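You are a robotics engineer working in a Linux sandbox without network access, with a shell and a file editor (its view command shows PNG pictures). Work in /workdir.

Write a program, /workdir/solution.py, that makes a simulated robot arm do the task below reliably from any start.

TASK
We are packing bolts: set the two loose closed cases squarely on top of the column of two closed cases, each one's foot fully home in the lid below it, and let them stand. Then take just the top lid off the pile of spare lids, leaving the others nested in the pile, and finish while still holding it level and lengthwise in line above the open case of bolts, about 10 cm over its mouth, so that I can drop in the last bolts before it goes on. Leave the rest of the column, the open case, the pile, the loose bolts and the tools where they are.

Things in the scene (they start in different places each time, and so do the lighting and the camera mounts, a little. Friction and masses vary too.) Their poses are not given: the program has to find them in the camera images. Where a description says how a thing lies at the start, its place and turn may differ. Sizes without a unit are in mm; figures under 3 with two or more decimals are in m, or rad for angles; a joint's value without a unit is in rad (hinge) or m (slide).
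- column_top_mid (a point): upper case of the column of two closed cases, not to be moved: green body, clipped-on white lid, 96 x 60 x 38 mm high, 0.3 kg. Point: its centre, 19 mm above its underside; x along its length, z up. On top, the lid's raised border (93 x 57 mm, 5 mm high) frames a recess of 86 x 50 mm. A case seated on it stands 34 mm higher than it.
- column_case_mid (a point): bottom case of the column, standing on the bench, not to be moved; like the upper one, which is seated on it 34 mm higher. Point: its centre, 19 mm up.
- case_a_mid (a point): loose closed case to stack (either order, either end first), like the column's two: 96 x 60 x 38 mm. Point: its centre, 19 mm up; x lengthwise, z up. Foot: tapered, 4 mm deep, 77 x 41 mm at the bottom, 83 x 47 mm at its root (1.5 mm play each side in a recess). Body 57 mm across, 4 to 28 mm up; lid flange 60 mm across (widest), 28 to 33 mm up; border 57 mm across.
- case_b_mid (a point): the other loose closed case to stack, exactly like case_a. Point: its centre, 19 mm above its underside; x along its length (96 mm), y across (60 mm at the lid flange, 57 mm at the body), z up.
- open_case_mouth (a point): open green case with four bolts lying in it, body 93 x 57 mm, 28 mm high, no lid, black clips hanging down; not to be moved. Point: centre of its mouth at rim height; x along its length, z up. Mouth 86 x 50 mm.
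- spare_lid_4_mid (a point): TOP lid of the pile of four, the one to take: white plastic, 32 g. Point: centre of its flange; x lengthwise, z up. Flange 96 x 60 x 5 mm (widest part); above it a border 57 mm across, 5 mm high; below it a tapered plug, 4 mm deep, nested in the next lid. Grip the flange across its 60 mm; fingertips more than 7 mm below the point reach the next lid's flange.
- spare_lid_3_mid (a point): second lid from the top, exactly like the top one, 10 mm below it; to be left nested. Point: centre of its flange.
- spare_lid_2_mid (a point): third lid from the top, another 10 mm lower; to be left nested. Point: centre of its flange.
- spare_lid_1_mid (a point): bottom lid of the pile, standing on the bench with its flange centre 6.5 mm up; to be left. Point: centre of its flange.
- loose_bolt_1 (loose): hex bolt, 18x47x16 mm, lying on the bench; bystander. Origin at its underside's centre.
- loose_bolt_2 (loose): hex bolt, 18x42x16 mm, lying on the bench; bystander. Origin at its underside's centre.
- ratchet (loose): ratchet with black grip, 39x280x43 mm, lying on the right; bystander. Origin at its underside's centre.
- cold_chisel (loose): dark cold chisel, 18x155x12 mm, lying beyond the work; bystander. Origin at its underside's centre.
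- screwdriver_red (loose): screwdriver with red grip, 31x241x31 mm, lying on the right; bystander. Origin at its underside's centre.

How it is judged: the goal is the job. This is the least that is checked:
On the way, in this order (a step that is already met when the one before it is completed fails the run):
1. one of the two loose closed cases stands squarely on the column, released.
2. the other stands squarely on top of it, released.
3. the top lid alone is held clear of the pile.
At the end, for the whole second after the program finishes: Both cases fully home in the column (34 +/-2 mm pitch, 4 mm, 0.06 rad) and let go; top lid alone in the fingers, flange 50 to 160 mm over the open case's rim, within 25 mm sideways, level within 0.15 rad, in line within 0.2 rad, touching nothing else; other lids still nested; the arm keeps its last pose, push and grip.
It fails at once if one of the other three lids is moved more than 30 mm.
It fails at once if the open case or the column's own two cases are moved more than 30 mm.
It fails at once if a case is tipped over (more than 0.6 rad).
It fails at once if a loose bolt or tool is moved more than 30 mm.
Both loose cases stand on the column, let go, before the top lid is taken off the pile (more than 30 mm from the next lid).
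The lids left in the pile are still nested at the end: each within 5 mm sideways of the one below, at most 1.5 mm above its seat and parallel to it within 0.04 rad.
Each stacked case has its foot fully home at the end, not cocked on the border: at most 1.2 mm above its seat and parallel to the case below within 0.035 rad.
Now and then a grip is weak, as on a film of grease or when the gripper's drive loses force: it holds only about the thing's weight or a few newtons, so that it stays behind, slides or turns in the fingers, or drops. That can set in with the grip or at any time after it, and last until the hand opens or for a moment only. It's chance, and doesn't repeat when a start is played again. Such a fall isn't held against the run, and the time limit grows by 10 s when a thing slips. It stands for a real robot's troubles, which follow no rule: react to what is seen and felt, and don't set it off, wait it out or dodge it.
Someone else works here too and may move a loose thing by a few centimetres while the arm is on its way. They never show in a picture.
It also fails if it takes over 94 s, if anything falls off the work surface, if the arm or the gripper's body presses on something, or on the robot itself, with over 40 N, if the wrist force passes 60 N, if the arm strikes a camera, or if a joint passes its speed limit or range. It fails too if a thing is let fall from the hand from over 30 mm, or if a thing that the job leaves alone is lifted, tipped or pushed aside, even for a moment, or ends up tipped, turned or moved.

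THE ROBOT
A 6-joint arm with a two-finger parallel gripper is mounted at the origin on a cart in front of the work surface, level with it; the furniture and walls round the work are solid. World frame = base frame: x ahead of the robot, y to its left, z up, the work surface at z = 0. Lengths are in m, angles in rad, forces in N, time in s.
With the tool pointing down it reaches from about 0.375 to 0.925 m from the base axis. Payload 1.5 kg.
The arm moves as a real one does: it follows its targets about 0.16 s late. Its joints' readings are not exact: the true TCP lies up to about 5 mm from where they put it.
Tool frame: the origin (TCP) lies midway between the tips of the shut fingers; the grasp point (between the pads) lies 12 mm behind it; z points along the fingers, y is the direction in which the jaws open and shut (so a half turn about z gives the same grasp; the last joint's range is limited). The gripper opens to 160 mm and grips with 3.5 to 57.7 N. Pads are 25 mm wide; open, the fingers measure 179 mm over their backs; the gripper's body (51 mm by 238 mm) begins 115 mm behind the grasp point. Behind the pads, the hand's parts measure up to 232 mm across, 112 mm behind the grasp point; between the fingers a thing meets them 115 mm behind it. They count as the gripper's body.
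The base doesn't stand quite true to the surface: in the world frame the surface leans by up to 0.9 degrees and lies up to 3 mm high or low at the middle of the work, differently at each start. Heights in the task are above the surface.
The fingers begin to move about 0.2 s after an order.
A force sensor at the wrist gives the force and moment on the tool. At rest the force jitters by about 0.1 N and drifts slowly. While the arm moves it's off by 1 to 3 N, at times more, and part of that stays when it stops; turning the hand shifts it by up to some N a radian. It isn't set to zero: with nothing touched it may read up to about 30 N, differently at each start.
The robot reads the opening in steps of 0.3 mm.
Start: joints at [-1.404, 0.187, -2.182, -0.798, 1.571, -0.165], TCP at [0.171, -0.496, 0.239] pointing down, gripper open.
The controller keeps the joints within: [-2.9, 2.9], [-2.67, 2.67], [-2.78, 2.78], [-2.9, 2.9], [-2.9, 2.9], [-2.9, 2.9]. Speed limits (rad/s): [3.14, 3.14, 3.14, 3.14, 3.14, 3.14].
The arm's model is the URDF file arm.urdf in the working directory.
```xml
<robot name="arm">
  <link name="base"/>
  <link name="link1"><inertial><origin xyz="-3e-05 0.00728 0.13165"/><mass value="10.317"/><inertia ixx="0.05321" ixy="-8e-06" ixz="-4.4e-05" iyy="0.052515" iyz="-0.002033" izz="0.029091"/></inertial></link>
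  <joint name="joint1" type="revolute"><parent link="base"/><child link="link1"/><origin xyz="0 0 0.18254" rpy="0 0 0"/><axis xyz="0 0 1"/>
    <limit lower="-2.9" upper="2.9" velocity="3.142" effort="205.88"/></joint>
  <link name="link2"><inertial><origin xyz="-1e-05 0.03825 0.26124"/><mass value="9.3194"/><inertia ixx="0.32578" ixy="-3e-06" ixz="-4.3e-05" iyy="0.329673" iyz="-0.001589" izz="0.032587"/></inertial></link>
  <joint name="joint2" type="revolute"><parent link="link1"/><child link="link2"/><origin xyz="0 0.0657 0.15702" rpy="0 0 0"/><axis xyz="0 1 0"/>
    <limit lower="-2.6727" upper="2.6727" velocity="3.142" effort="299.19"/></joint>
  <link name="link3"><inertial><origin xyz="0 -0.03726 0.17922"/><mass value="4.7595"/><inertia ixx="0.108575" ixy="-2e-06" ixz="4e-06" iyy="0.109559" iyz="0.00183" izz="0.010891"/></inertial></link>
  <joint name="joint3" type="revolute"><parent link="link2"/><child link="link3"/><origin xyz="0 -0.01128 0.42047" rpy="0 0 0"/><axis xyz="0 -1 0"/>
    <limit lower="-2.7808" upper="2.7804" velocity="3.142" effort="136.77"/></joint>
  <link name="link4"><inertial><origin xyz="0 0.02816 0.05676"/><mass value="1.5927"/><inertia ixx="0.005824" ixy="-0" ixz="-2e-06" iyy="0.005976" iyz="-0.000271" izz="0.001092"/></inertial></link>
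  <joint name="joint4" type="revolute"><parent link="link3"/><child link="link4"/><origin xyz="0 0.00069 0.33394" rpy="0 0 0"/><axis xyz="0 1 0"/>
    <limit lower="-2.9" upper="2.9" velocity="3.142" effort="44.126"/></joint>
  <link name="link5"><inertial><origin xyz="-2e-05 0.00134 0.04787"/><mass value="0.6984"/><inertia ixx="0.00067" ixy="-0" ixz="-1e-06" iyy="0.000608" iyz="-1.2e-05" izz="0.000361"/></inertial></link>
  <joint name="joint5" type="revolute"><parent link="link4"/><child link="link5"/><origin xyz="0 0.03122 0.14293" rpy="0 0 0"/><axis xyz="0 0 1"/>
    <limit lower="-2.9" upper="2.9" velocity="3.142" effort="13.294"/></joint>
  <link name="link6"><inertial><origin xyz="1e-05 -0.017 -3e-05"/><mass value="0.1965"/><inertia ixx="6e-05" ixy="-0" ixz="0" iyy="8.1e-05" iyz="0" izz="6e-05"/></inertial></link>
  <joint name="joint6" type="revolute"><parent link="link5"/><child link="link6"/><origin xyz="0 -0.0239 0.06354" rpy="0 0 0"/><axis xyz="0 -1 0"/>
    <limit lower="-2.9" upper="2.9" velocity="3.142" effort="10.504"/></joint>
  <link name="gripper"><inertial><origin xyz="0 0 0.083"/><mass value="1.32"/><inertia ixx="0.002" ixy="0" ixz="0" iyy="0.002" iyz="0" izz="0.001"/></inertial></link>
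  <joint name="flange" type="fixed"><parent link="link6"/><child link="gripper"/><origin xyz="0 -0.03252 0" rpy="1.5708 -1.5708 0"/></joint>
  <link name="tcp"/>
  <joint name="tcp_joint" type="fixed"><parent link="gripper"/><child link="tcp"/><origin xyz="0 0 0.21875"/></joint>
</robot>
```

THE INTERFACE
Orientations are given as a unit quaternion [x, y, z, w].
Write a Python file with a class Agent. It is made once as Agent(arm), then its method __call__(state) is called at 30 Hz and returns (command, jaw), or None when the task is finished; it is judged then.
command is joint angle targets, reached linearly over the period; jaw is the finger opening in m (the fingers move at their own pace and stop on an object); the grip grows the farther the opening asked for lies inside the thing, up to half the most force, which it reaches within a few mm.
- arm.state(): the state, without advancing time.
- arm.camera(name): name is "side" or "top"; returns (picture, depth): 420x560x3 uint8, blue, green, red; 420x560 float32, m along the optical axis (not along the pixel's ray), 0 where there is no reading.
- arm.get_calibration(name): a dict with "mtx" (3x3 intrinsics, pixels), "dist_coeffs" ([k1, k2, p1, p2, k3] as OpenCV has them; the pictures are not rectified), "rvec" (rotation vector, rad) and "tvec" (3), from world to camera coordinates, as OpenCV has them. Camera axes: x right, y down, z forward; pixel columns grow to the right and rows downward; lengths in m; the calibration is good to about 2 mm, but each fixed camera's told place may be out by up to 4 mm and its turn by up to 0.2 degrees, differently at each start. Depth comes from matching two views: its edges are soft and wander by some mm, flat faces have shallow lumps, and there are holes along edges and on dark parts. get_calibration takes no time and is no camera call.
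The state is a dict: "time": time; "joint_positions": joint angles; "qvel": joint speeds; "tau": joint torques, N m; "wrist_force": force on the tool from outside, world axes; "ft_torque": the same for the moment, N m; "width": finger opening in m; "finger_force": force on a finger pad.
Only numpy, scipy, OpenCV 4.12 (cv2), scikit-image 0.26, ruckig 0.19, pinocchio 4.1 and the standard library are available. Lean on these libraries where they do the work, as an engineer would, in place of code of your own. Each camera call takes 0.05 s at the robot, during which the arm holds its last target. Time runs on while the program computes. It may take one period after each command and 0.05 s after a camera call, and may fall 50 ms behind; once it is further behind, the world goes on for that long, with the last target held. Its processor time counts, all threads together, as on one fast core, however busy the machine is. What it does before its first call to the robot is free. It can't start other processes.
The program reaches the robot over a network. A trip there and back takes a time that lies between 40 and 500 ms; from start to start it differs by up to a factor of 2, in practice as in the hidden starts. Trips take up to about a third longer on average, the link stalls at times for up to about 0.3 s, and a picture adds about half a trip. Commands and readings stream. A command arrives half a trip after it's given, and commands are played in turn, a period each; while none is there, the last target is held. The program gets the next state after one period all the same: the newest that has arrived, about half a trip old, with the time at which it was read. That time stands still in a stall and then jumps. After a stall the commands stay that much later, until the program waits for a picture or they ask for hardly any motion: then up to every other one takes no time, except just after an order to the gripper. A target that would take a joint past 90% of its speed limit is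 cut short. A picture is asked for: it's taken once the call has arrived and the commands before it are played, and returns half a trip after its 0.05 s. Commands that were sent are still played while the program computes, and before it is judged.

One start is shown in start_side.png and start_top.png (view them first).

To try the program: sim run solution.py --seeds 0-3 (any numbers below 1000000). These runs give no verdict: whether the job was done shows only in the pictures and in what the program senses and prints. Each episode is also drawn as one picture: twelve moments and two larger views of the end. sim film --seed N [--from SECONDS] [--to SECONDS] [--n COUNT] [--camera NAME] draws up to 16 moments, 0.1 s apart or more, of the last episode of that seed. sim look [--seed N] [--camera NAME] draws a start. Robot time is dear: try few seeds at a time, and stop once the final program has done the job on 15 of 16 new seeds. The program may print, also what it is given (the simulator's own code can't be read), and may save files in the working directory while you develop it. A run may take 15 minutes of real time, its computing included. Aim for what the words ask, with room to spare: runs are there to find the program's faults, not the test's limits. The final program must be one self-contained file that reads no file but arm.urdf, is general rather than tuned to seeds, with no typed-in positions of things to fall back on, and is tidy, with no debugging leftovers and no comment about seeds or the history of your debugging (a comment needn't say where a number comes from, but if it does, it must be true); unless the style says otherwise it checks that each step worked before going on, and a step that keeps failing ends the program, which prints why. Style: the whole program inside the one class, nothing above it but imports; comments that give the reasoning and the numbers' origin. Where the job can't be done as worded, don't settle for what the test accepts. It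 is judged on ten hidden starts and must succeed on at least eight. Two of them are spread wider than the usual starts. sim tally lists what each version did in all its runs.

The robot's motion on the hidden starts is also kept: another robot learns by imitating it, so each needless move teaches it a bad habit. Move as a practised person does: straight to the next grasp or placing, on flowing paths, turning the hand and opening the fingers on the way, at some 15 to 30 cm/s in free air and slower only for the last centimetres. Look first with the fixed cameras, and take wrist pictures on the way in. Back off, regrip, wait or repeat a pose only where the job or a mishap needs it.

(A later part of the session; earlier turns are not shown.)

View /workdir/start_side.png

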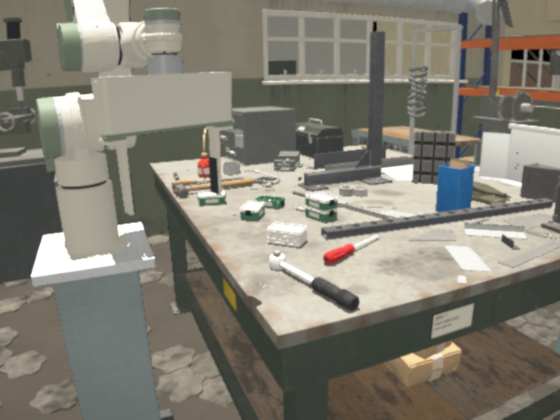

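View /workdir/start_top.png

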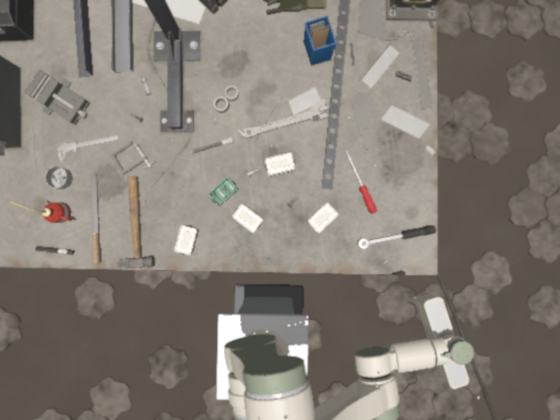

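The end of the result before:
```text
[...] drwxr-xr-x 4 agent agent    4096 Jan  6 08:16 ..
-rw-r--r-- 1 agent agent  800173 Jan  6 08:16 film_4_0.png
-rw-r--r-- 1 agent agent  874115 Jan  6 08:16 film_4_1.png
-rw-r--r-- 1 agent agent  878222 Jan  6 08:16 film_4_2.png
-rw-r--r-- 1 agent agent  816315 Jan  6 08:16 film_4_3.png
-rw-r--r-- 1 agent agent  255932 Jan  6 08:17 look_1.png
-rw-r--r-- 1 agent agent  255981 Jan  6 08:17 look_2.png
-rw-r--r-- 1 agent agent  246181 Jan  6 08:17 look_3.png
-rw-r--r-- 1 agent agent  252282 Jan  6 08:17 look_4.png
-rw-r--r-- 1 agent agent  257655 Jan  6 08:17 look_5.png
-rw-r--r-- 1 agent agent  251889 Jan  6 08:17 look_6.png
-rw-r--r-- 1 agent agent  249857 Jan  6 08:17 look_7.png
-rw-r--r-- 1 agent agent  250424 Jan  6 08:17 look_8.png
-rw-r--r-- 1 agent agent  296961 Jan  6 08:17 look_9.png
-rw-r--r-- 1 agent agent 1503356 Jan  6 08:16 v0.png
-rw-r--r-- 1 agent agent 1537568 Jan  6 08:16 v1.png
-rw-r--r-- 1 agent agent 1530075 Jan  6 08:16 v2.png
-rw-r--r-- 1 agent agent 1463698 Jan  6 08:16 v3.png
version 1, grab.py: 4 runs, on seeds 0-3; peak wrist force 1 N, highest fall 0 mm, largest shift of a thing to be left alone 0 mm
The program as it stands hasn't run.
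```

```bash
cd /workdir; python -c "
import cv2,numpy as np
a=[cv2.resize(cv2.imread(f'pics/look_{i}.png')[100:300,120:420],None,fx=2,fy=2) for i in range(1,9)]
cv2.imwrite('pics/looks.png',np.vstack([np.hstack(a[i:i+2]) for i in (0,2,4,6)]))"
```

View /workdir/pics/looks.png

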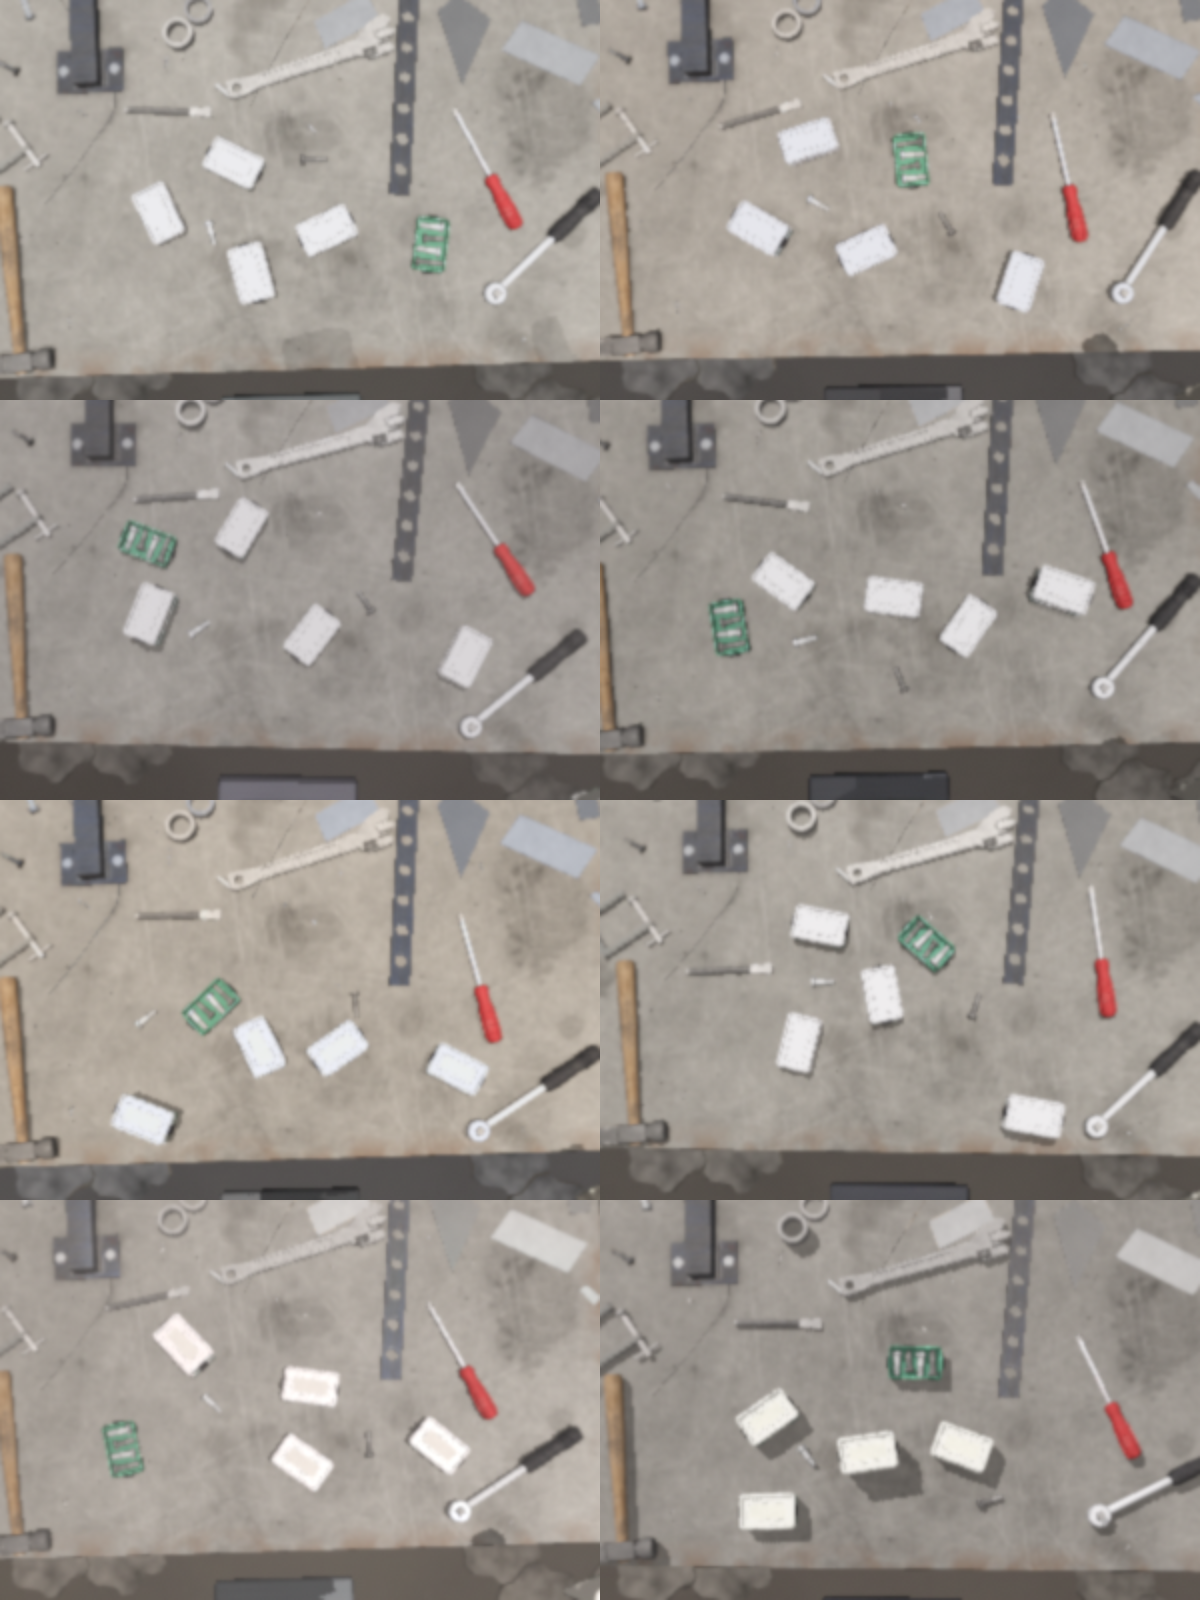

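```bash
cd /workdir; python -c "
import cv2,numpy as np,pickle
np.set_printoptions(linewidth=200,precision=4,suppress=True)
d=pickle.load(open('data/s0.pkl','rb'))
im=d['side'][0][0]
print(im[195:228,292:302,1]);print(im[200:222,294:301,2].astype(int)-im[200:222,294:301,1])
print(im[194:212,300:328:2,2])
a=cv2.resize(im[185:255,280:360],None,fx=12,fy=12,interpolation=0)
b=cv2.resize(d['top'][0][0][150:220,250:330],None,fx=12,fy=12,interpolation=0)
cv2.imwrite('pics/z.png',np.hstack([a,b]))
for k in range(4):
  d=pickle.load(open(f'data/s{k}.pkl','rb'))
  for s in d['log'][::3]: print(s['time'],s['joint_positions'],s['wrist_force'],s['ft_torque'])
"
```

View /workdir/pics/z.png

```text
[[103 106 114 123 129 141 158 170 176 181]
 [129 109 103 103 100 112 127 139 153 165]
 [169 148 137 129 107 101 111 123 139 150]
 [187 181 178 170 147 143 157 156 171 180]
 [187 187 188 185 181 201 227 218 220 224]
 [185 184 187 186 190 225 250 242 241 243]
 [184 185 186 183 178 226 253 251 253 254]
 [186 185 184 176 156 215 253 253 254 255]
 [185 185 183 171 149 210 251 252 253 254]
 [184 184 182 171 158 205 229 237 242 241]
 [181 181 181 170 154 189 203 219 223 223]
 [178 179 178 165 136 150 175 188 190 190]
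 [177 177 177 164 127 111 130 140 142 143]
 [177 178 176 169 140 105 101 104 107 106]
 [177 177 176 174 162 130 102  96  98  98]
 [175 174 174 173 167 144 107  95  99  97]
 [175 175 173 173 166 140 106  96  98  97]
 [179 179 179 175 158 123  97  96  97  96]
 [183 184 183 175 146 105  97 100 102 101]
 [185 186 185 176 148 124 128 130 129 129]
 [185 184 183 176 155 154 167 168 168 169]
 [182 184 183 174 155 157 175 183 185 185]
 [181 183 183 174 150 132 158 173 175 175]
 [180 181 181 176 150 110 119 136 137 139]
 [180 180 181 179 165 130 105 104 106 106]
 [185 182 183 183 179 161 116  96  96  96]
 [190 188 187 186 186 169 120  96  96  94]
 [193 190 189 188 187 171 121  94  94  94]
 [191 190 190 189 187 169 118  95  94  94]
 [190 189 189 188 184 159 114  94  94  93]
 [188 188 189 187 180 151 112  94  91  91]
 [189 188 188 188 184 170 138 102  92  90]
 [188 189 189 188 188 184 163 120 100  98]]
[[  3   3   2   0   0  -1  -1]
 [  2   2   3   0   0  -1   0]
 [  3   2   2  -2   0  -1   0]
 [  4   3   1  -2  -1   0   0]
 [  4   4   1  -3  -1  -1  -1]
 [  2   3   0  -1  -3  -3  -2]
 [  2   2   0  -3  -5  -6  -5]
 [  2   3   0  -8 -14 -16 -16]
 [  3   3   1  -8 -24 -30 -32]
 [  4   2   1  -6 -26 -36 -38]
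 [  3   2   2  -8 -24 -37 -39]
 [  3   2  -1  -8 -25 -37 -39]
 [  3   4   1  -8 -26 -38 -40]
 [  3   4   1  -9 -25 -30 -31]
 [  3   3   2  -4 -11 -16 -17]
 [  4   4   1  -1  -4  -6  -7]
 [  3   3   2  -1  -2  -4  -4]
 [  3   4   1  -2  -7  -8  -6]
 [  4   3   3  -4 -16 -18 -17]
 [  4   3   3  -3 -22 -30 -31]
 [  4   3   3  -2 -18 -36 -39]
 [  2   4   2   0 -18 -35 -36]]
[[184 188 188 189 185 177 179 186 189 196 198 198 199 196]
 [179 189 194 196 195 195 196 196 198 201 201 202 201 185]
 [156 178 196 199 199 200 200 201 203 204 204 203 201 176]
 [140 159 201 206 206 208 207 209 209 209 209 208 204 195]
 [170 186 225 226 225 223 223 223 223 223 223 222 221 220]
 [218 227 240 238 238 236 234 234 234 234 234 233 233 232]
 [240 243 247 246 246 245 245 244 244 244 244 244 243 243]
 [253 254 255 255 255 255 255 254 254 254 254 254 254 254]
 [254 255 255 255 255 255 255 255 255 255 255 255 255 255]
 [253 254 255 255 255 255 255 255 255 255 255 255 254 254]
 [241 243 244 241 241 241 242 242 242 242 243 242 240 240]
 [221 222 219 203 203 203 205 207 207 208 208 206 206 205]
 [185 186 183 177 176 176 180 186 188 187 187 185 184 179]
 [126 126 127 131 132 133 133 144 148 147 147 143 142 140]
 [ 75  73  79 120 126 126 124 127 130 129 120  86  85  85]
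 [ 60  58  71 160 171 171 169 169 169 169 152  68  60  62]
 [ 60  56  73 183 197 197 197 197 196 195 174  69  59  59]
 [ 59  56  72 183 199 200 200 200 199 198 179  69  58  58]]
0.0 [-1.4042  0.187  -2.1816 -0.7918  1.5709 -0.1652] [ 3.1828  5.9478 -9.9518] [ 0.1933 -0.0144  0.0542]
1.0583 [-1.4042  0.187  -2.1815 -0.7918  1.5709 -0.1652] [  3.0058   5.8647 -10.1123] [ 0.213  -0.017   0.0501]
1.1583 [-1.4042  0.187  -2.1814 -0.7912  1.5709 -0.1652] [ 3.226   5.6515 -9.9516] [ 0.1867 -0.0179  0.0508]
1.2583 [-1.4042  0.187  -2.1816 -0.7901  1.5709 -0.1652] [  3.353    5.9899 -10.0903] [ 0.1938 -0.0156  0.0645]
0.0 [-1.4043  0.1871 -2.1897 -0.7919  1.5707 -0.1652] [ 0.8389 -5.7911 -2.5695] [0.0204 0.0034 0.0143]
0.9583 [-1.4043  0.1869 -2.1897 -0.7919  1.5707 -0.1652] [ 0.7682 -5.4132 -2.6139] [ 0.0093  0.0007 -0.001 ]
1.0583 [-1.4043  0.1868 -2.1905 -0.7916  1.5707 -0.1652] [ 0.6158 -6.383  -1.993 ] [-0.0151 -0.0023  0.0167]
1.1583 [-1.4043  0.187  -2.1928 -0.7898  1.5707 -0.1652] [ 0.5975 -5.4523 -3.3133] [ 0.0355 -0.0088  0.0105]
0.0 [-1.4041  0.1871 -2.1897 -0.7919  1.5709 -0.1652] [-0.2395 -2.1074 -8.5725] [ 0.048  -0.1282  0.0316]
0.95 [-1.4041  0.1869 -2.1898 -0.7919  1.5709 -0.1652] [-0.0922 -2.0358 -8.5578] [ 0.0484 -0.1395  0.0402]
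1.0417 [-1.4042  0.1868 -2.1908 -0.7914  1.5709 -0.1652] [-0.38   -2.5209 -7.8572] [ 0.0306 -0.1229  0.0336]
1.15 [-1.4042  0.187  -2.1929 -0.7897  1.5708 -0.1652] [-0.664  -2.5339 -8.411 ] [ 0.0817 -0.1124  0.0275]
0.0 [-1.4041  0.1871 -2.1897 -0.7919  1.5709 -0.1652] [2.8441 0.0741 0.4327] [-0.0102 -0.0361  0.0284]
0.9583 [-1.4041  0.1869 -2.1897 -0.7919  1.5709 -0.1652] [2.7802 0.1474 0.4039] [-0.0068 -0.038   0.0152]
1.0583 [-1.4041  0.1868 -2.1905 -0.7916  1.5709 -0.1652] [ 2.8047 -0.0463  0.184 ] [-0.0379 -0.0257  0.02  ]
1.1583 [-1.4041  0.187  -2.1928 -0.7897  1.5709 -0.1652] [ 2.902   0.3074 -0.7715] [ 0.0238 -0.0313  0.0237]
```

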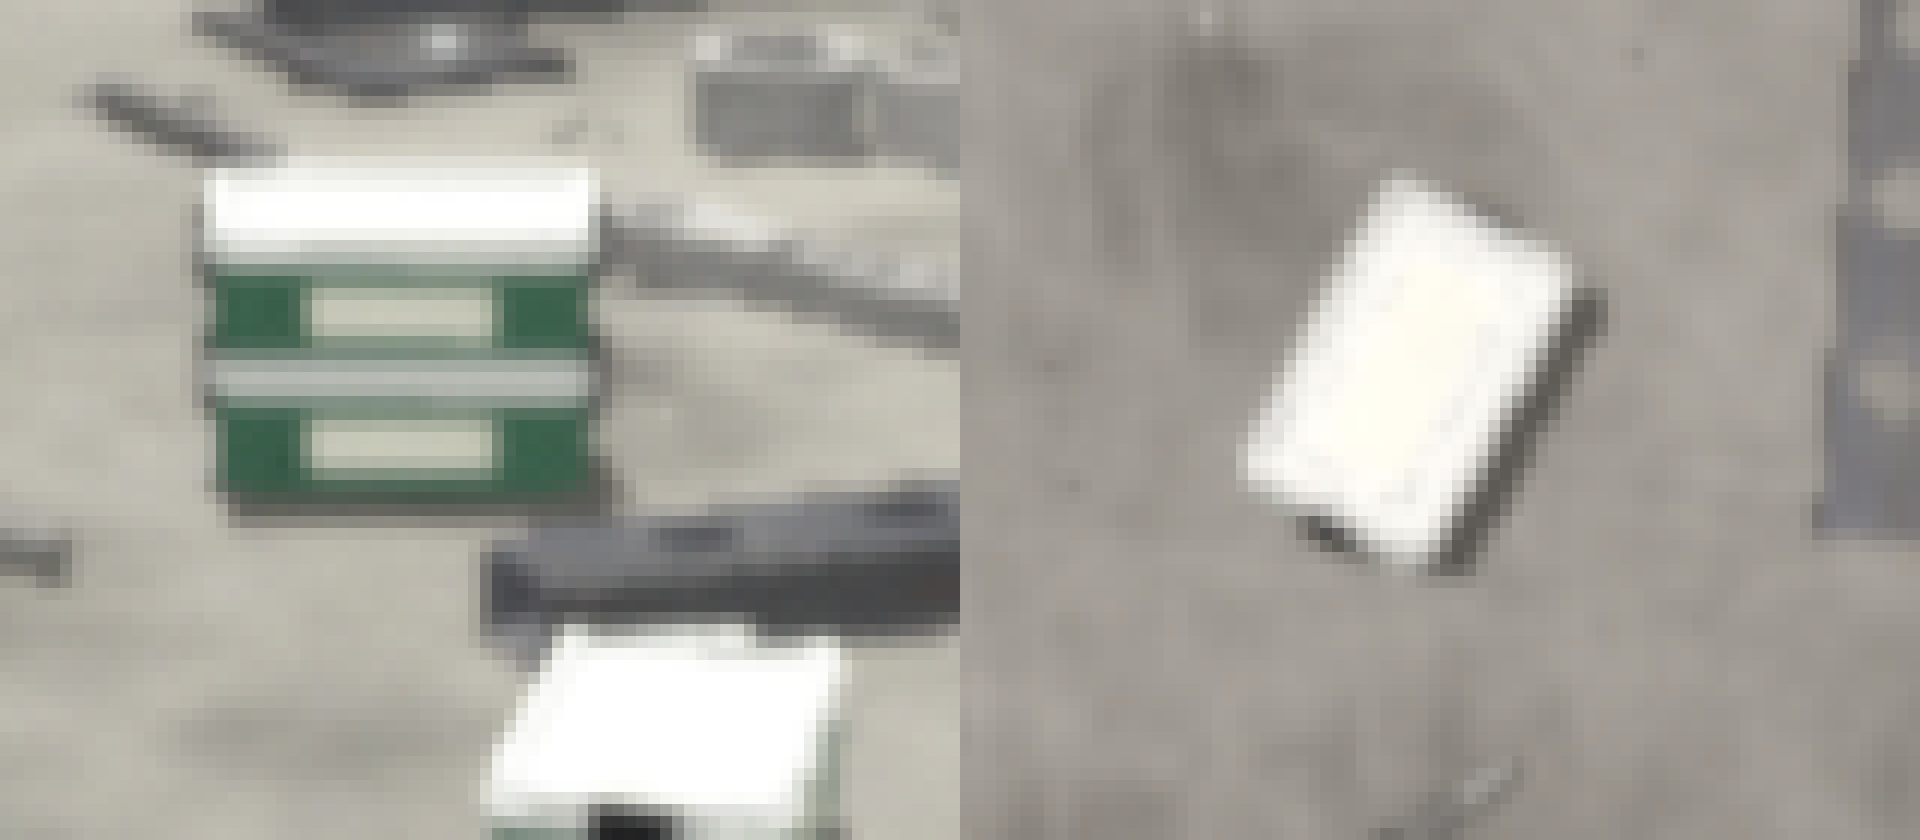

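```bash
cd /workdir; cat > explore.py <<'E'
import numpy as np, pickle, time, os, cv2, pinocchio as pin
class Agent:
    def __init__(s, arm):
        s.arm=arm; s.log=[]; s.pics=[]
        s.cal={c:arm.get_calibration(c) for c in ('top','side')}
        s.m=pin.buildModelFromUrdf('arm.urdf'); s.d=s.m.createData(); s.f=s.m.getFrameId('tcp')
        s.g=s.run(); s.jaw=.16; s.corr=np.zeros(6); s.tag=''
    def fk(s,q):
        pin.framesForwardKinematics(s.m,s.d,q); T=s.d.oMf[s.f]; return T.translation.copy(),T.rotation.copy()
    def ik(s,x,q):
        c,n=np.cos(x[3]),np.sin(x[3]); R=np.array([[c,n,0],[n,-c,0],[0,0,-1]]); q=q.copy()
        for i in range(5):
            p,Q=s.fk(q); J=pin.computeFrameJacobian(s.m,s.d,q,s.f,pin.LOCAL_WORLD_ALIGNED)
            q+=np.linalg.solve(J,np.r_[x[:3]-p,pin.log3(R@Q.T)])
        return q
    def move(s,x,T):
        x=np.array(x,float);x0=s.x.copy();n=int(T*30)
        for i in range(1,n+1):
            u=i/n;u=u**3*(10-15*u+6*u*u); s.x=x0+(x-x0)*u; s.q=s.ik(s.x,s.q); yield
    def wait(s,T):
        for i in range(int(T*30)): yield
    def pic(s,tag):
        s.pics.append(dict(tag=tag,top=s.arm.camera('top'),side=s.arm.camera('side'),st=s.arm.state()))
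    def find(s):
        im,dp=s.pics[0]['top'];cal=s.cal['top'];R=cv2.Rodrigues(cal['rvec'])[0];C=-R.T@cal['tvec']
        uv=np.stack(np.meshgrid(np.arange(560.),np.arange(420.)),-1).reshape(-1,1,2)
        n=cv2.undistortPoints(uv,cal['mtx'],cal['dist_coeffs']).reshape(420,560,2)
        ray=np.dstack([n,np.ones((420,560))])@R;P=ray*dp[...,None]+C
        roi=(P[...,0]>.32)&(P[...,0]<.8)&(abs(P[...,1])<.42)&(dp>0)
        z0=np.median(P[roi][:,2]);g=im.min(2)
        m=(roi|(dp==0))&(g>1.22*np.median(g[roi]))
        m=cv2.morphologyEx(m.astype(np.uint8),cv2.MORPH_OPEN,np.ones((5,5)))
        n,l=cv2.connectedComponents(m);out=[]
        for i in range(1,n):
            k=l==i
            if 380<(k&roi).sum()<650:
                h=np.median(P[k&roi][:,2])-z0;H=.072 if h>.055 else .04
                Q=(C+ray[k]*((H-C[2])/ray[k][:,2:]))[:,:2];v=np.linalg.eigh(np.cov(Q.T))[1][:,1]
                out.append((h,*Q.mean(0),np.arctan2(v[1],v[0])))
        return sorted(out)
    def run(s):
        s.q=np.array(s.st['joint_positions']);p,R=s.fk(s.q);s.x=np.r_[p,np.arctan2(R[1,0],R[0,0])];print(s.x)
        s.pic('start');o=s.find();print(o)
        near=lambda a,b:b+(a-b+np.pi/2)%np.pi-np.pi/2
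        a,col=o[0],o[-1];ref=s.x[3]+1.2
        ya=near(a[3],ref);yc=near(col[3],ref);s.jaw=.1
        yield from s.move([a[1],a[2],.15,ya],3);yield from s.wait(.7);s.pic('h150')
        yield from s.move([a[1],a[2],.065,ya],1);yield from s.wait(.7);s.pic('h65')
        yield from s.move([a[1],a[2],.014,ya],1);yield from s.wait(.7);s.pic('down')
        s.jaw=.04;yield from s.wait(1.5);s.pic('grip')
        yield from s.move([a[1],a[2],.12,ya],1);yield from s.wait(.7);s.pic('lift')
        yield from s.move([col[1],col[2],.12,yc],2);yield from s.wait(.7);s.pic('over')
        for dy in (-.8,.8):
            yield from s.move([col[1],col[2],.12,yc+dy],1.5);yield from s.wait(.7);s.pic('turn')
        yield from s.move([col[1],col[2],.1,yc],1.5);yield from s.wait(.7);s.pic('low')
        F=s.st['wrist_force'].copy()
        while s.st['wrist_force'][2]-F[2]<5 and s.x[2]>.065:
            s.x[2]-=.008/30;s.q=s.ik(s.x,s.q);yield
        yield from s.wait(.7);s.pic('touch')
        s.jaw=.09;yield from s.wait(1);s.pic('open')
        yield from s.move([col[1],col[2],.16,yc],1);yield from s.wait(.5);s.pic('up')
        for a,dy in ((o[1],0),(o[2],0)):
            yield from s.move([a[1],a[2],.14,near(a[3],ref)],2);yield from s.wait(.5);s.pic('h')
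    def __call__(s, st):
        s.st=st
        try: next(s.g)
        except StopIteration:
            k='data/e%d.pkl'%(abs(s.cal['top']['tvec'][0])*1e5)
            pickle.dump(dict(cal=s.cal,log=s.log,pics=s.pics),open(k,'wb'));print(k);return None
        s.log.append((st,s.q.copy(),s.x.copy(),s.jaw))
        return s.q,s.jaw
E
sim run explore.py --seeds 2-3
```

```text
seed 2: ran (35.89 s, 0.15 s of it while the program computed)
  peaks (forces smoothed over 0.04 s; joint_speed as a share of its limit): {'wrist_N': 10.82, 'joint_speed': 0.62}; upsets: ['case_a was moved 19 mm at 2.7 s']
  printed:
    [ 0.1700955  -0.4905667   0.23369748 -1.2389214 ]
    [(np.float64(0.02862294902444329), np.float64(0.6360272245448273), np.float64(-0.0387943632028795), np.float64(2.764241605272268)), (np.float64(0.03226504566183819), np.float64(0.6579667631456936), np.float64(0.1832942137604054), np.float64(2.5492453505198287)), (np.float64(0.03257704917626103), np.float64(0.42170743346242734), np.float64(-0.24242350429193465), np.float64(2.882501299537319)), (np.float64(0.06446122246156605), np.float64(0.4246180949555862), np.float64(-0.09280370468263795), np.float64(1.7924286836894536))]
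    data/e4366.pkl
seed 3: ran (35.82 s, 0.05 s of it while the program computed)
  peaks (forces smoothed over 0.04 s; joint_speed as a share of its limit): {'wrist_N': 11.1, 'joint_speed': 0.62}; upsets: ['case_a was moved 25 mm at 30.1 s']
  printed:
    [ 0.17014394 -0.49058617  0.23372401 -1.23885579]
    [(np.float64(0.03051269296183312), np.float64(0.46000464969043836), np.float64(0.2925811867452409), np.float64(-2.777185322803601)), (np.float64(0.03353091070165848), np.float64(0.5263707780248266), np.float64(-0.33887216506595746), np.float64(2.535442048318454)), (np.float64(0.038313494956446315), np.float64(0.5537655228715116), np.float64(0.04274371820500268), np.float64(1.2788385219409644)), (np.float64(0.06463941008800633), np.float64(0.6816532900707457), np.float64(0.16752104153264485), np.float64(3.05067348042517))]
    data/e5271.pkl
seed 2 drawn, picture: /workdir/pics/film_6_2.png
seed 3 drawn, picture: /workdir/pics/film_6_3.png
2 run
```

```bash
cd /workdir; cat > v2.py <<'E'
import pickle,cv2,numpy as np,sys,pinocchio as pin
m=pin.buildModelFromUrdf('arm.urdf');D=m.createData();f=m.getFrameId('tcp')
def fk(q):
    pin.framesForwardKinematics(m,D,q);T=D.oMf[f];return T.translation.copy(),T.rotation.copy()
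if __name__=='__main__':
  for n in ('e4366','e5271'):
    d=pickle.load(open(f'data/{n}.pkl','rb'))
    for c in ('top','side'):
        t=[]
        for p in d['pics'][1:]:
            x,R=fk(p['st']['joint_positions']);cal=d['cal'][c]
            u=cv2.projectPoints(x[None]+[0,0,.05],cal['rvec'],cal['tvec'],cal['mtx'],cal['dist_coeffs'])[0].ravel().astype(int)
            a=cv2.resize(cv2.getRectSubPix(p[c][0],(111,111),(int(u[0]),int(u[1]))),None,fx=3.5,fy=3.5,interpolation=0);cv2.putText(a,p['tag'],(5,20),0,.7,(0,0,255),2);t.append(a)
        t+=[t[0]*0]*(15-len(t))
        cv2.imwrite(f'pics/{n}{c}.png',np.vstack([np.hstack(t[i:i+5]) for i in (0,5,10)]))
E
python v2.py; python -c "import matplotlib"
```

View /workdir/pics/e5271top.png

View /workdir/pics/e5271side.png

View /workdir/pics/e4366top.png

View /workdir/pics/e4366side.png

```text
Traceback (most recent call last):
  File "<string>", line 1, in <module>
    import matplotlib
ModuleNotFoundError: No module named 'matplotlib'
```

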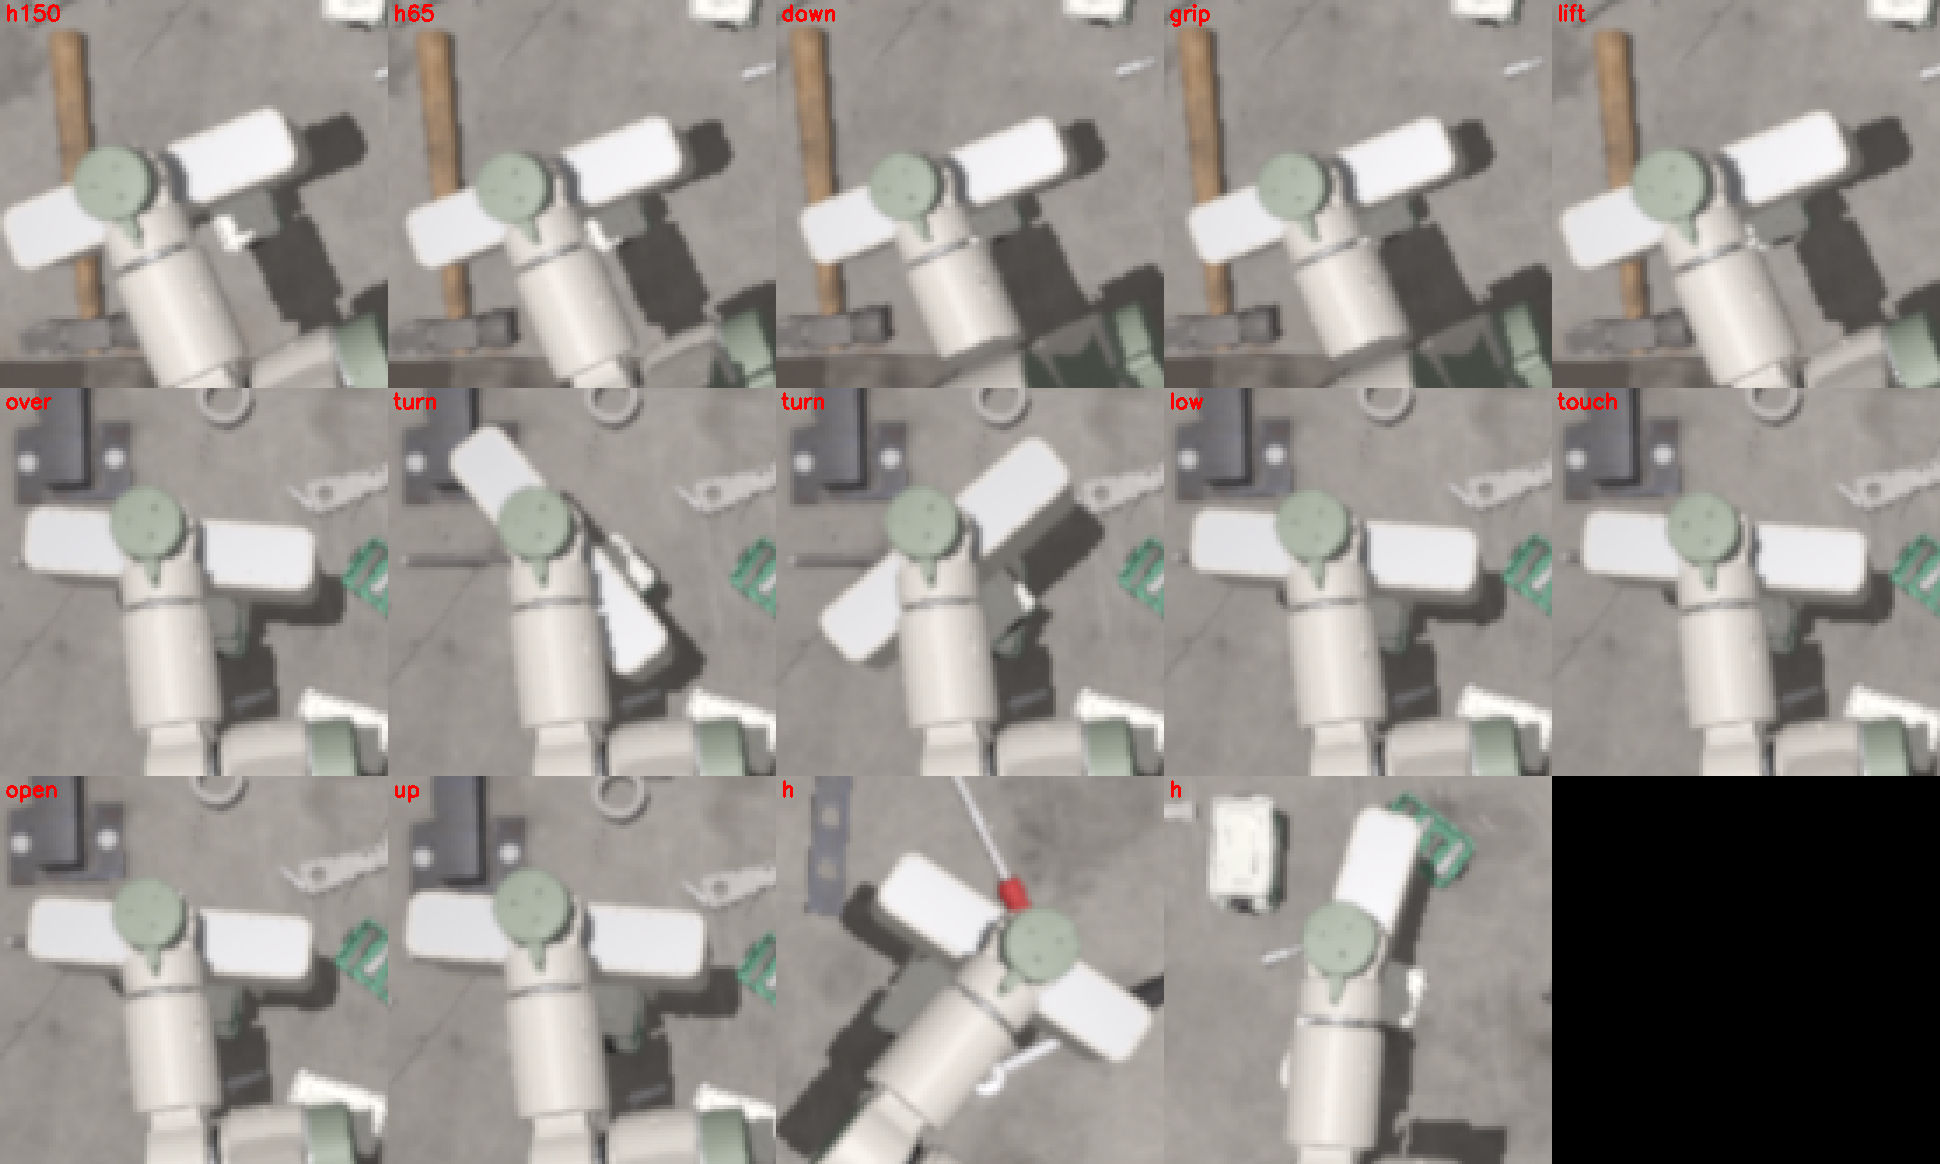

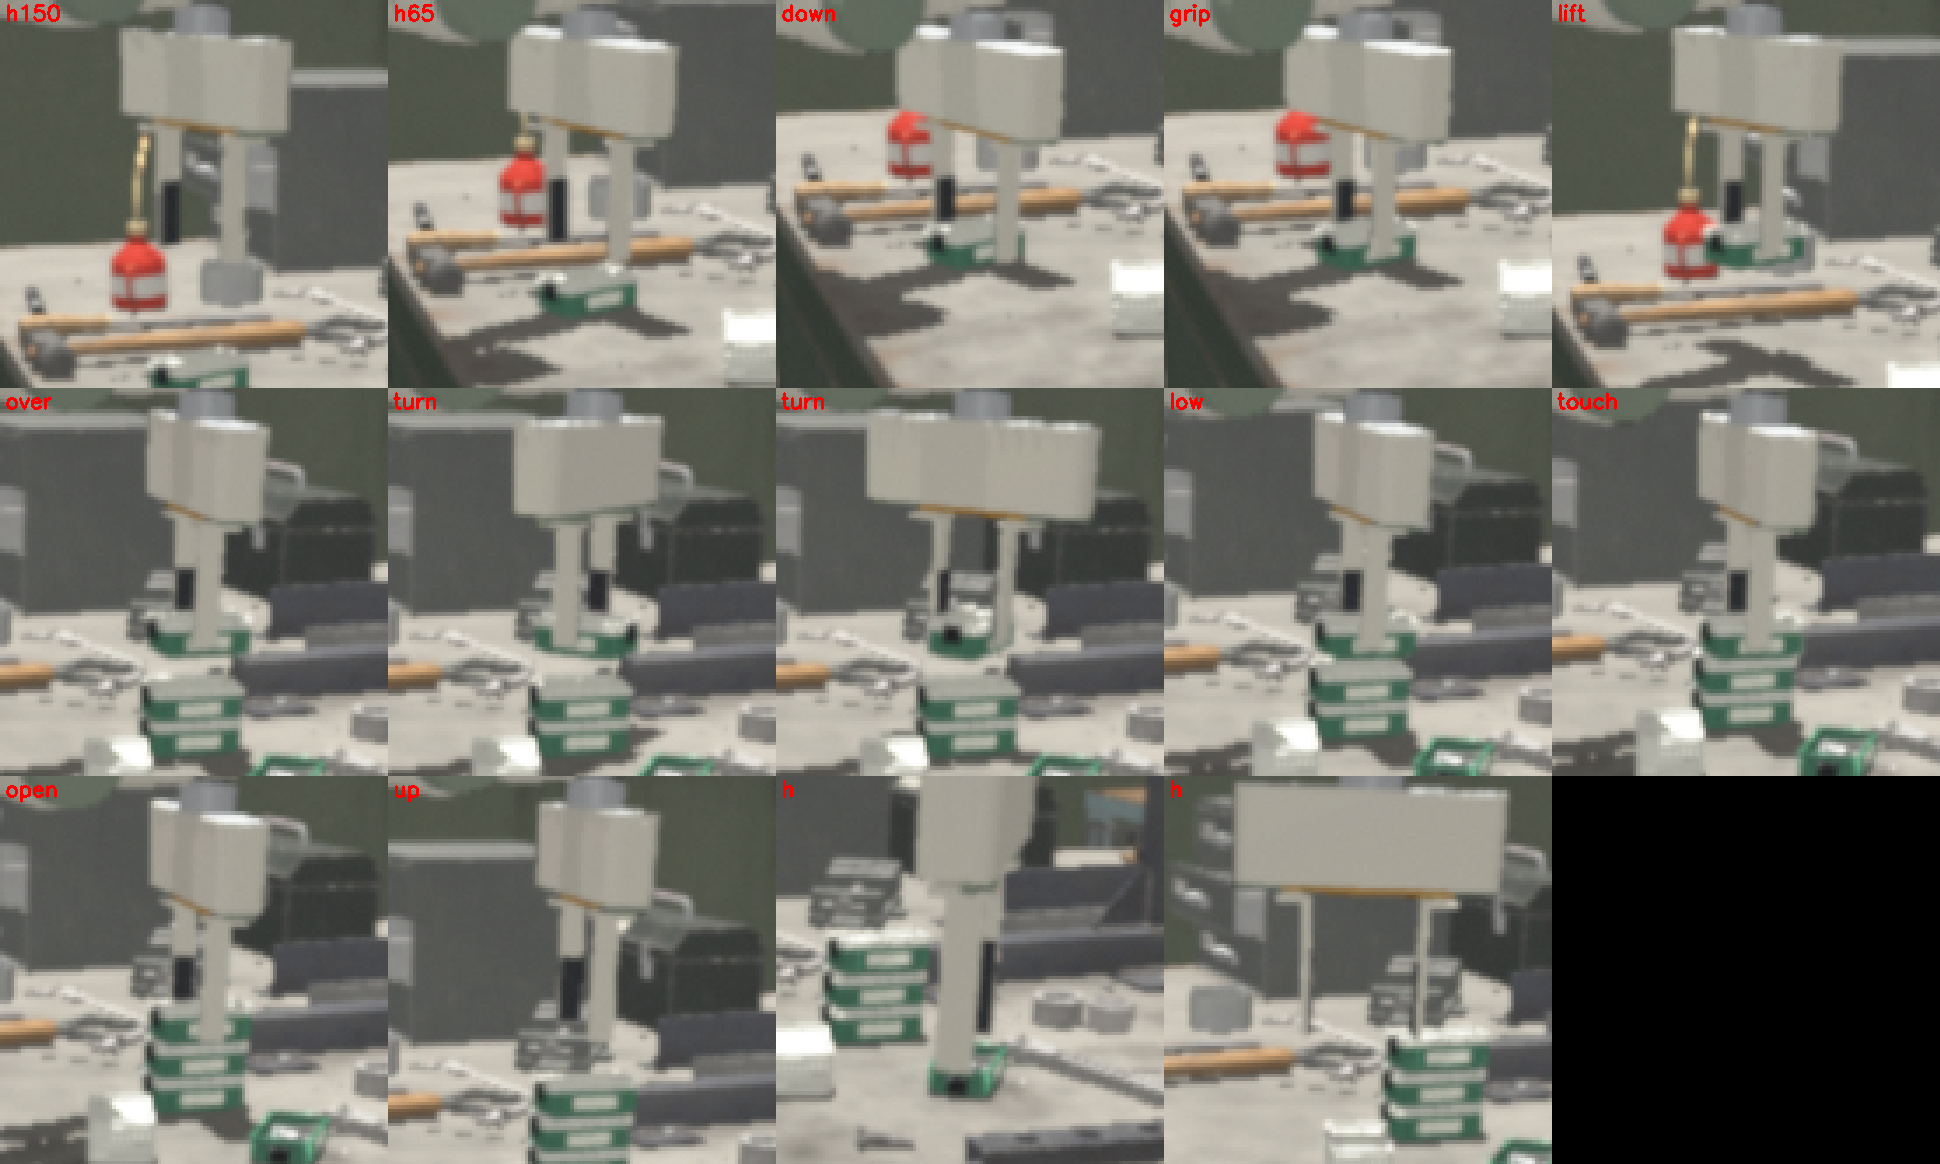

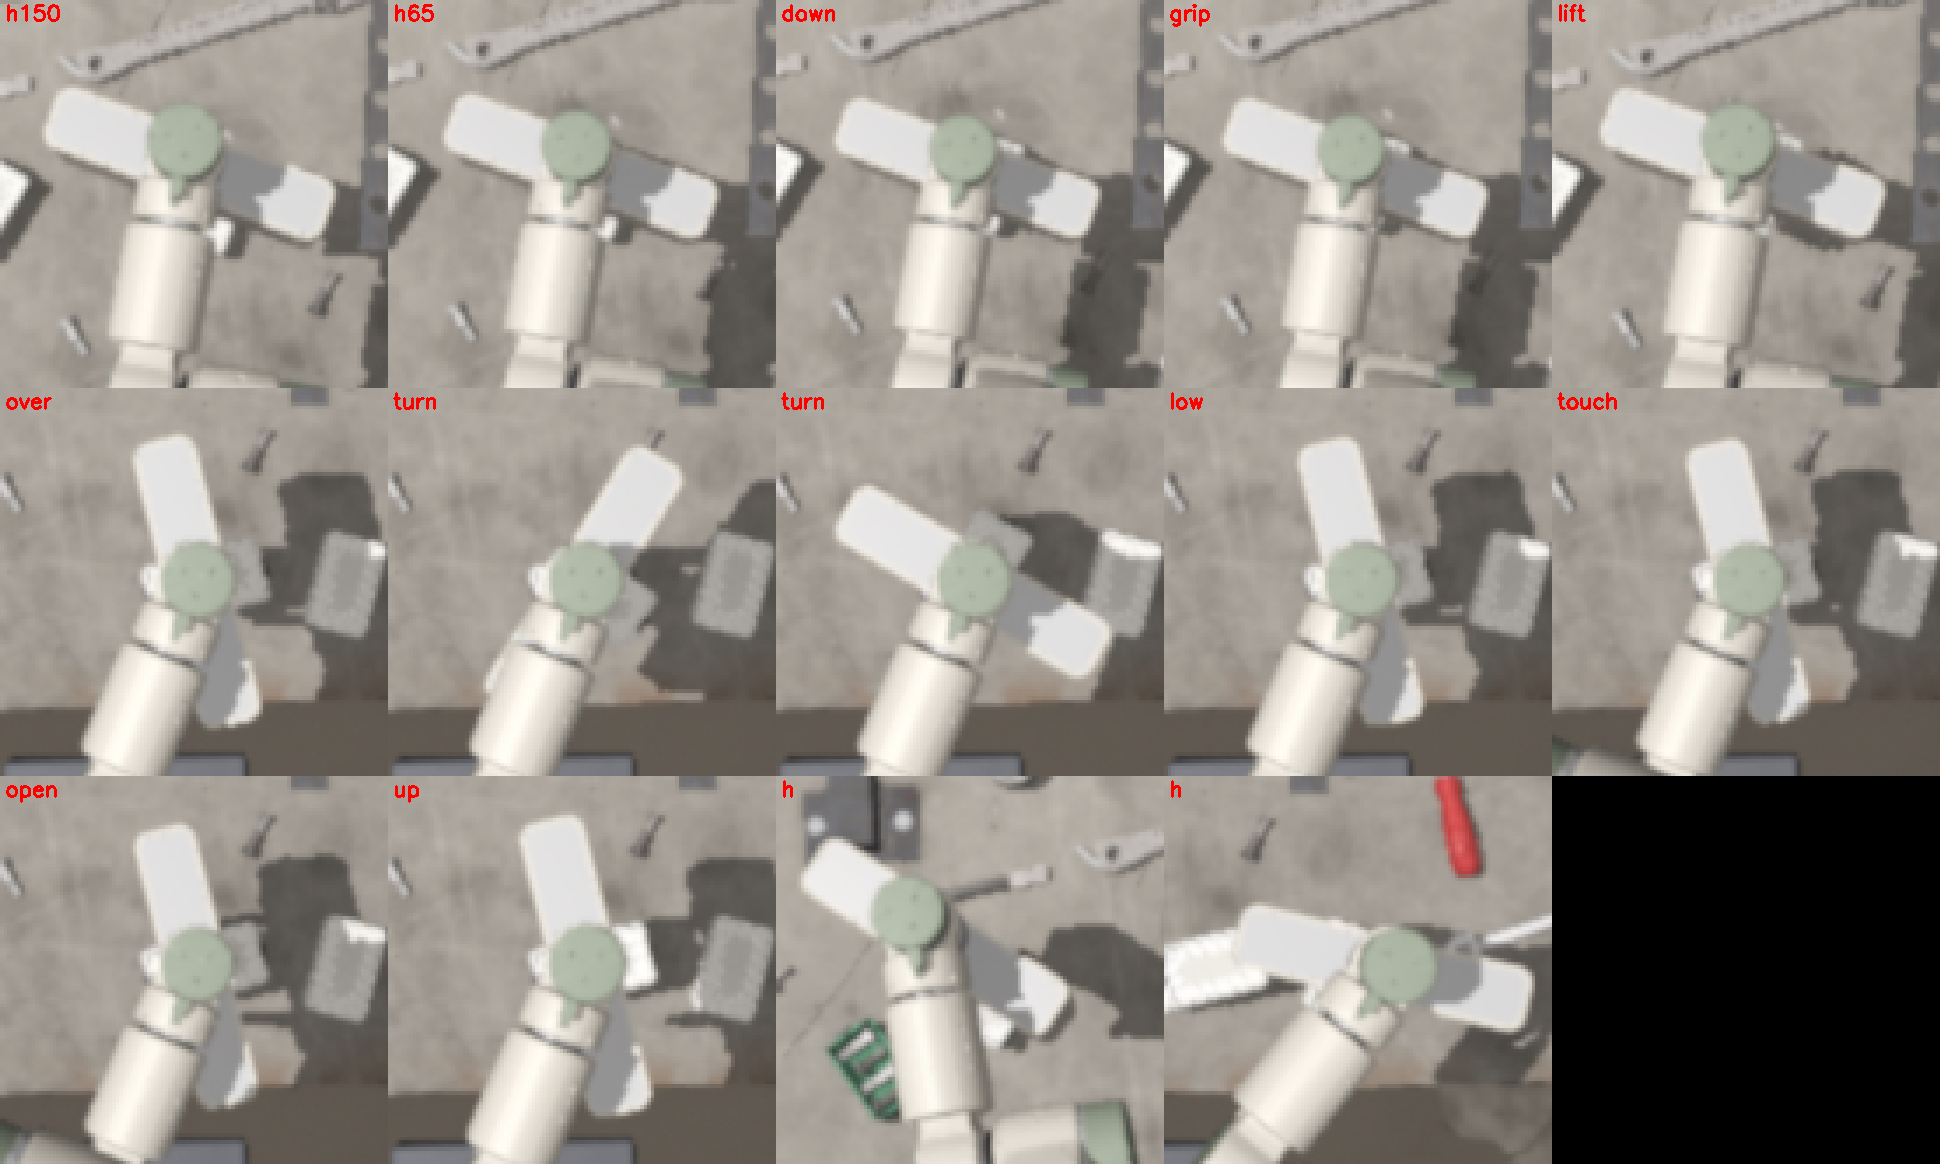

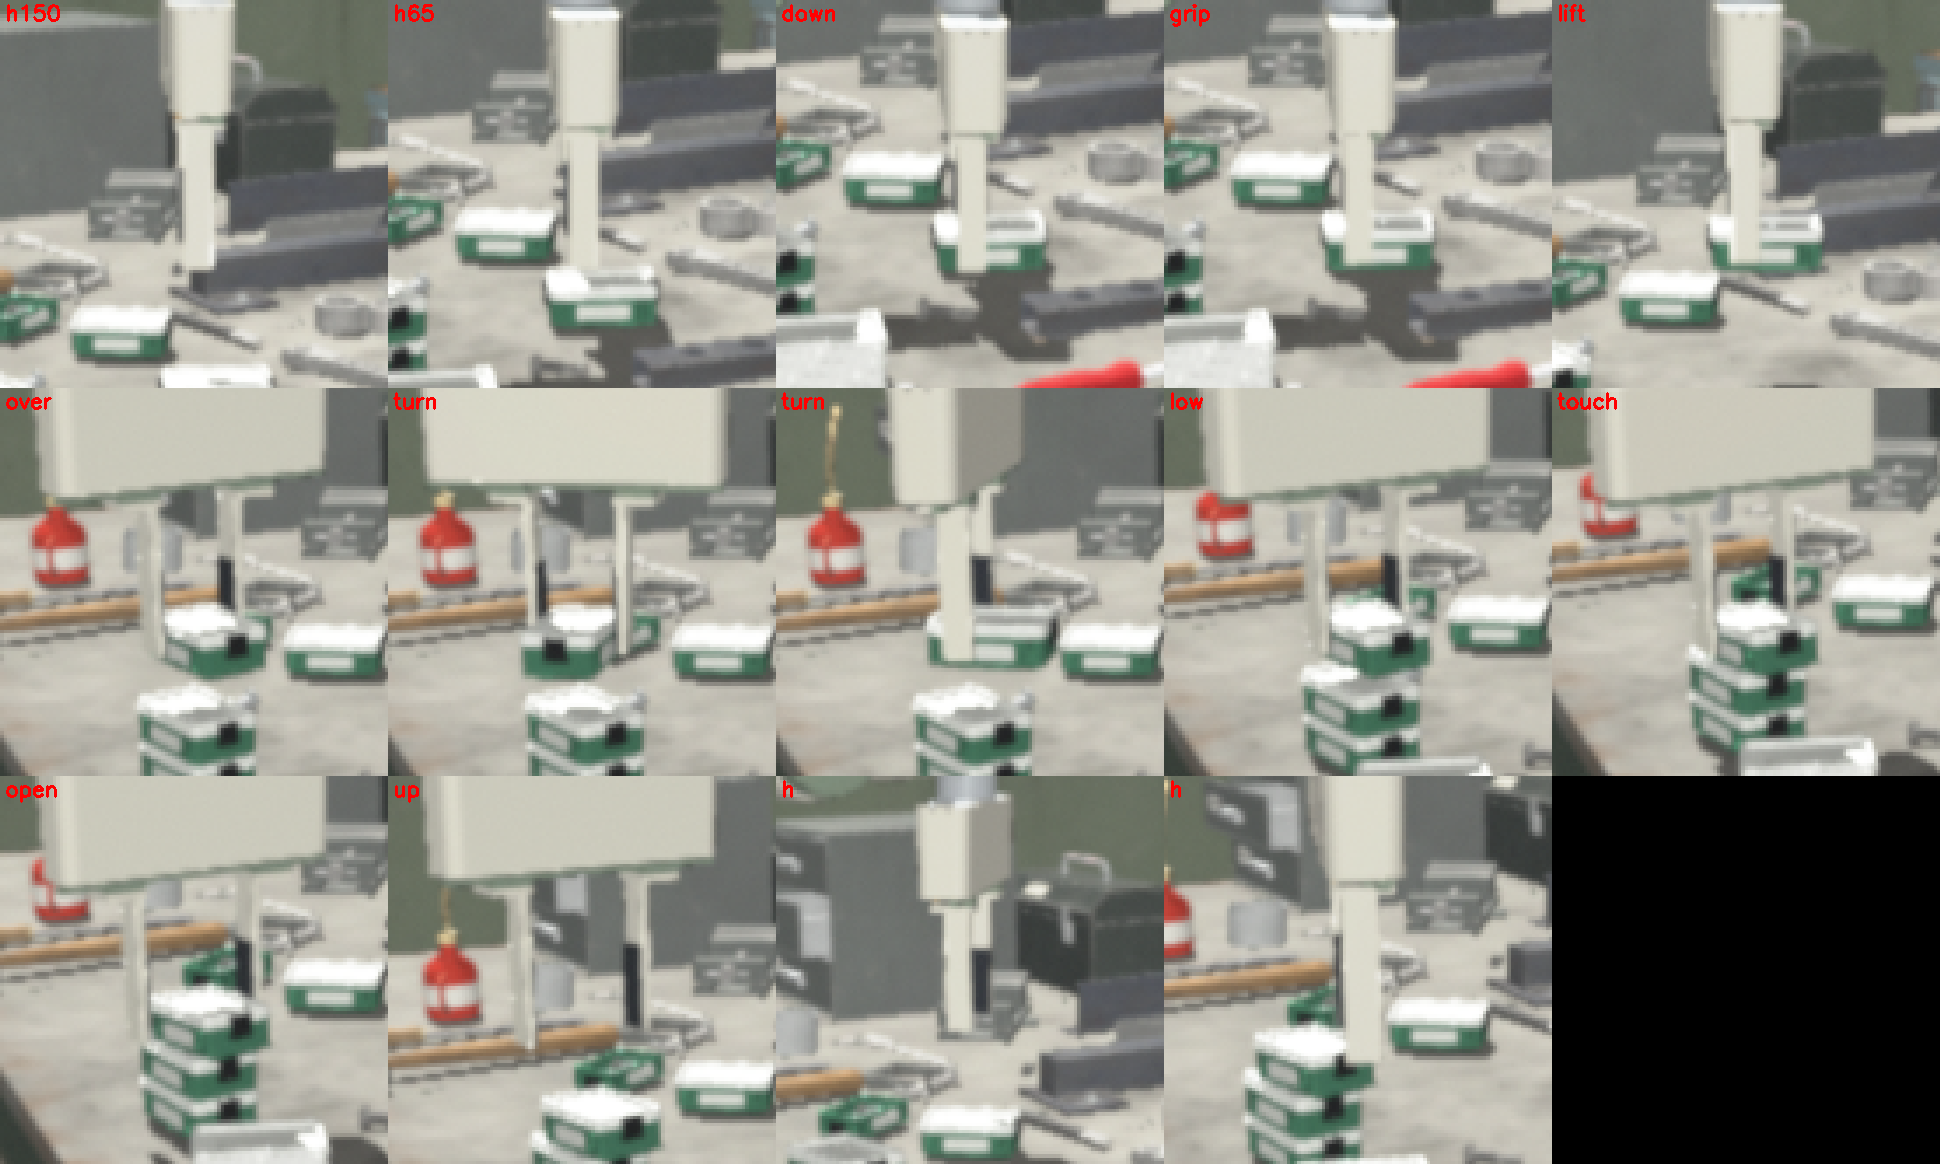

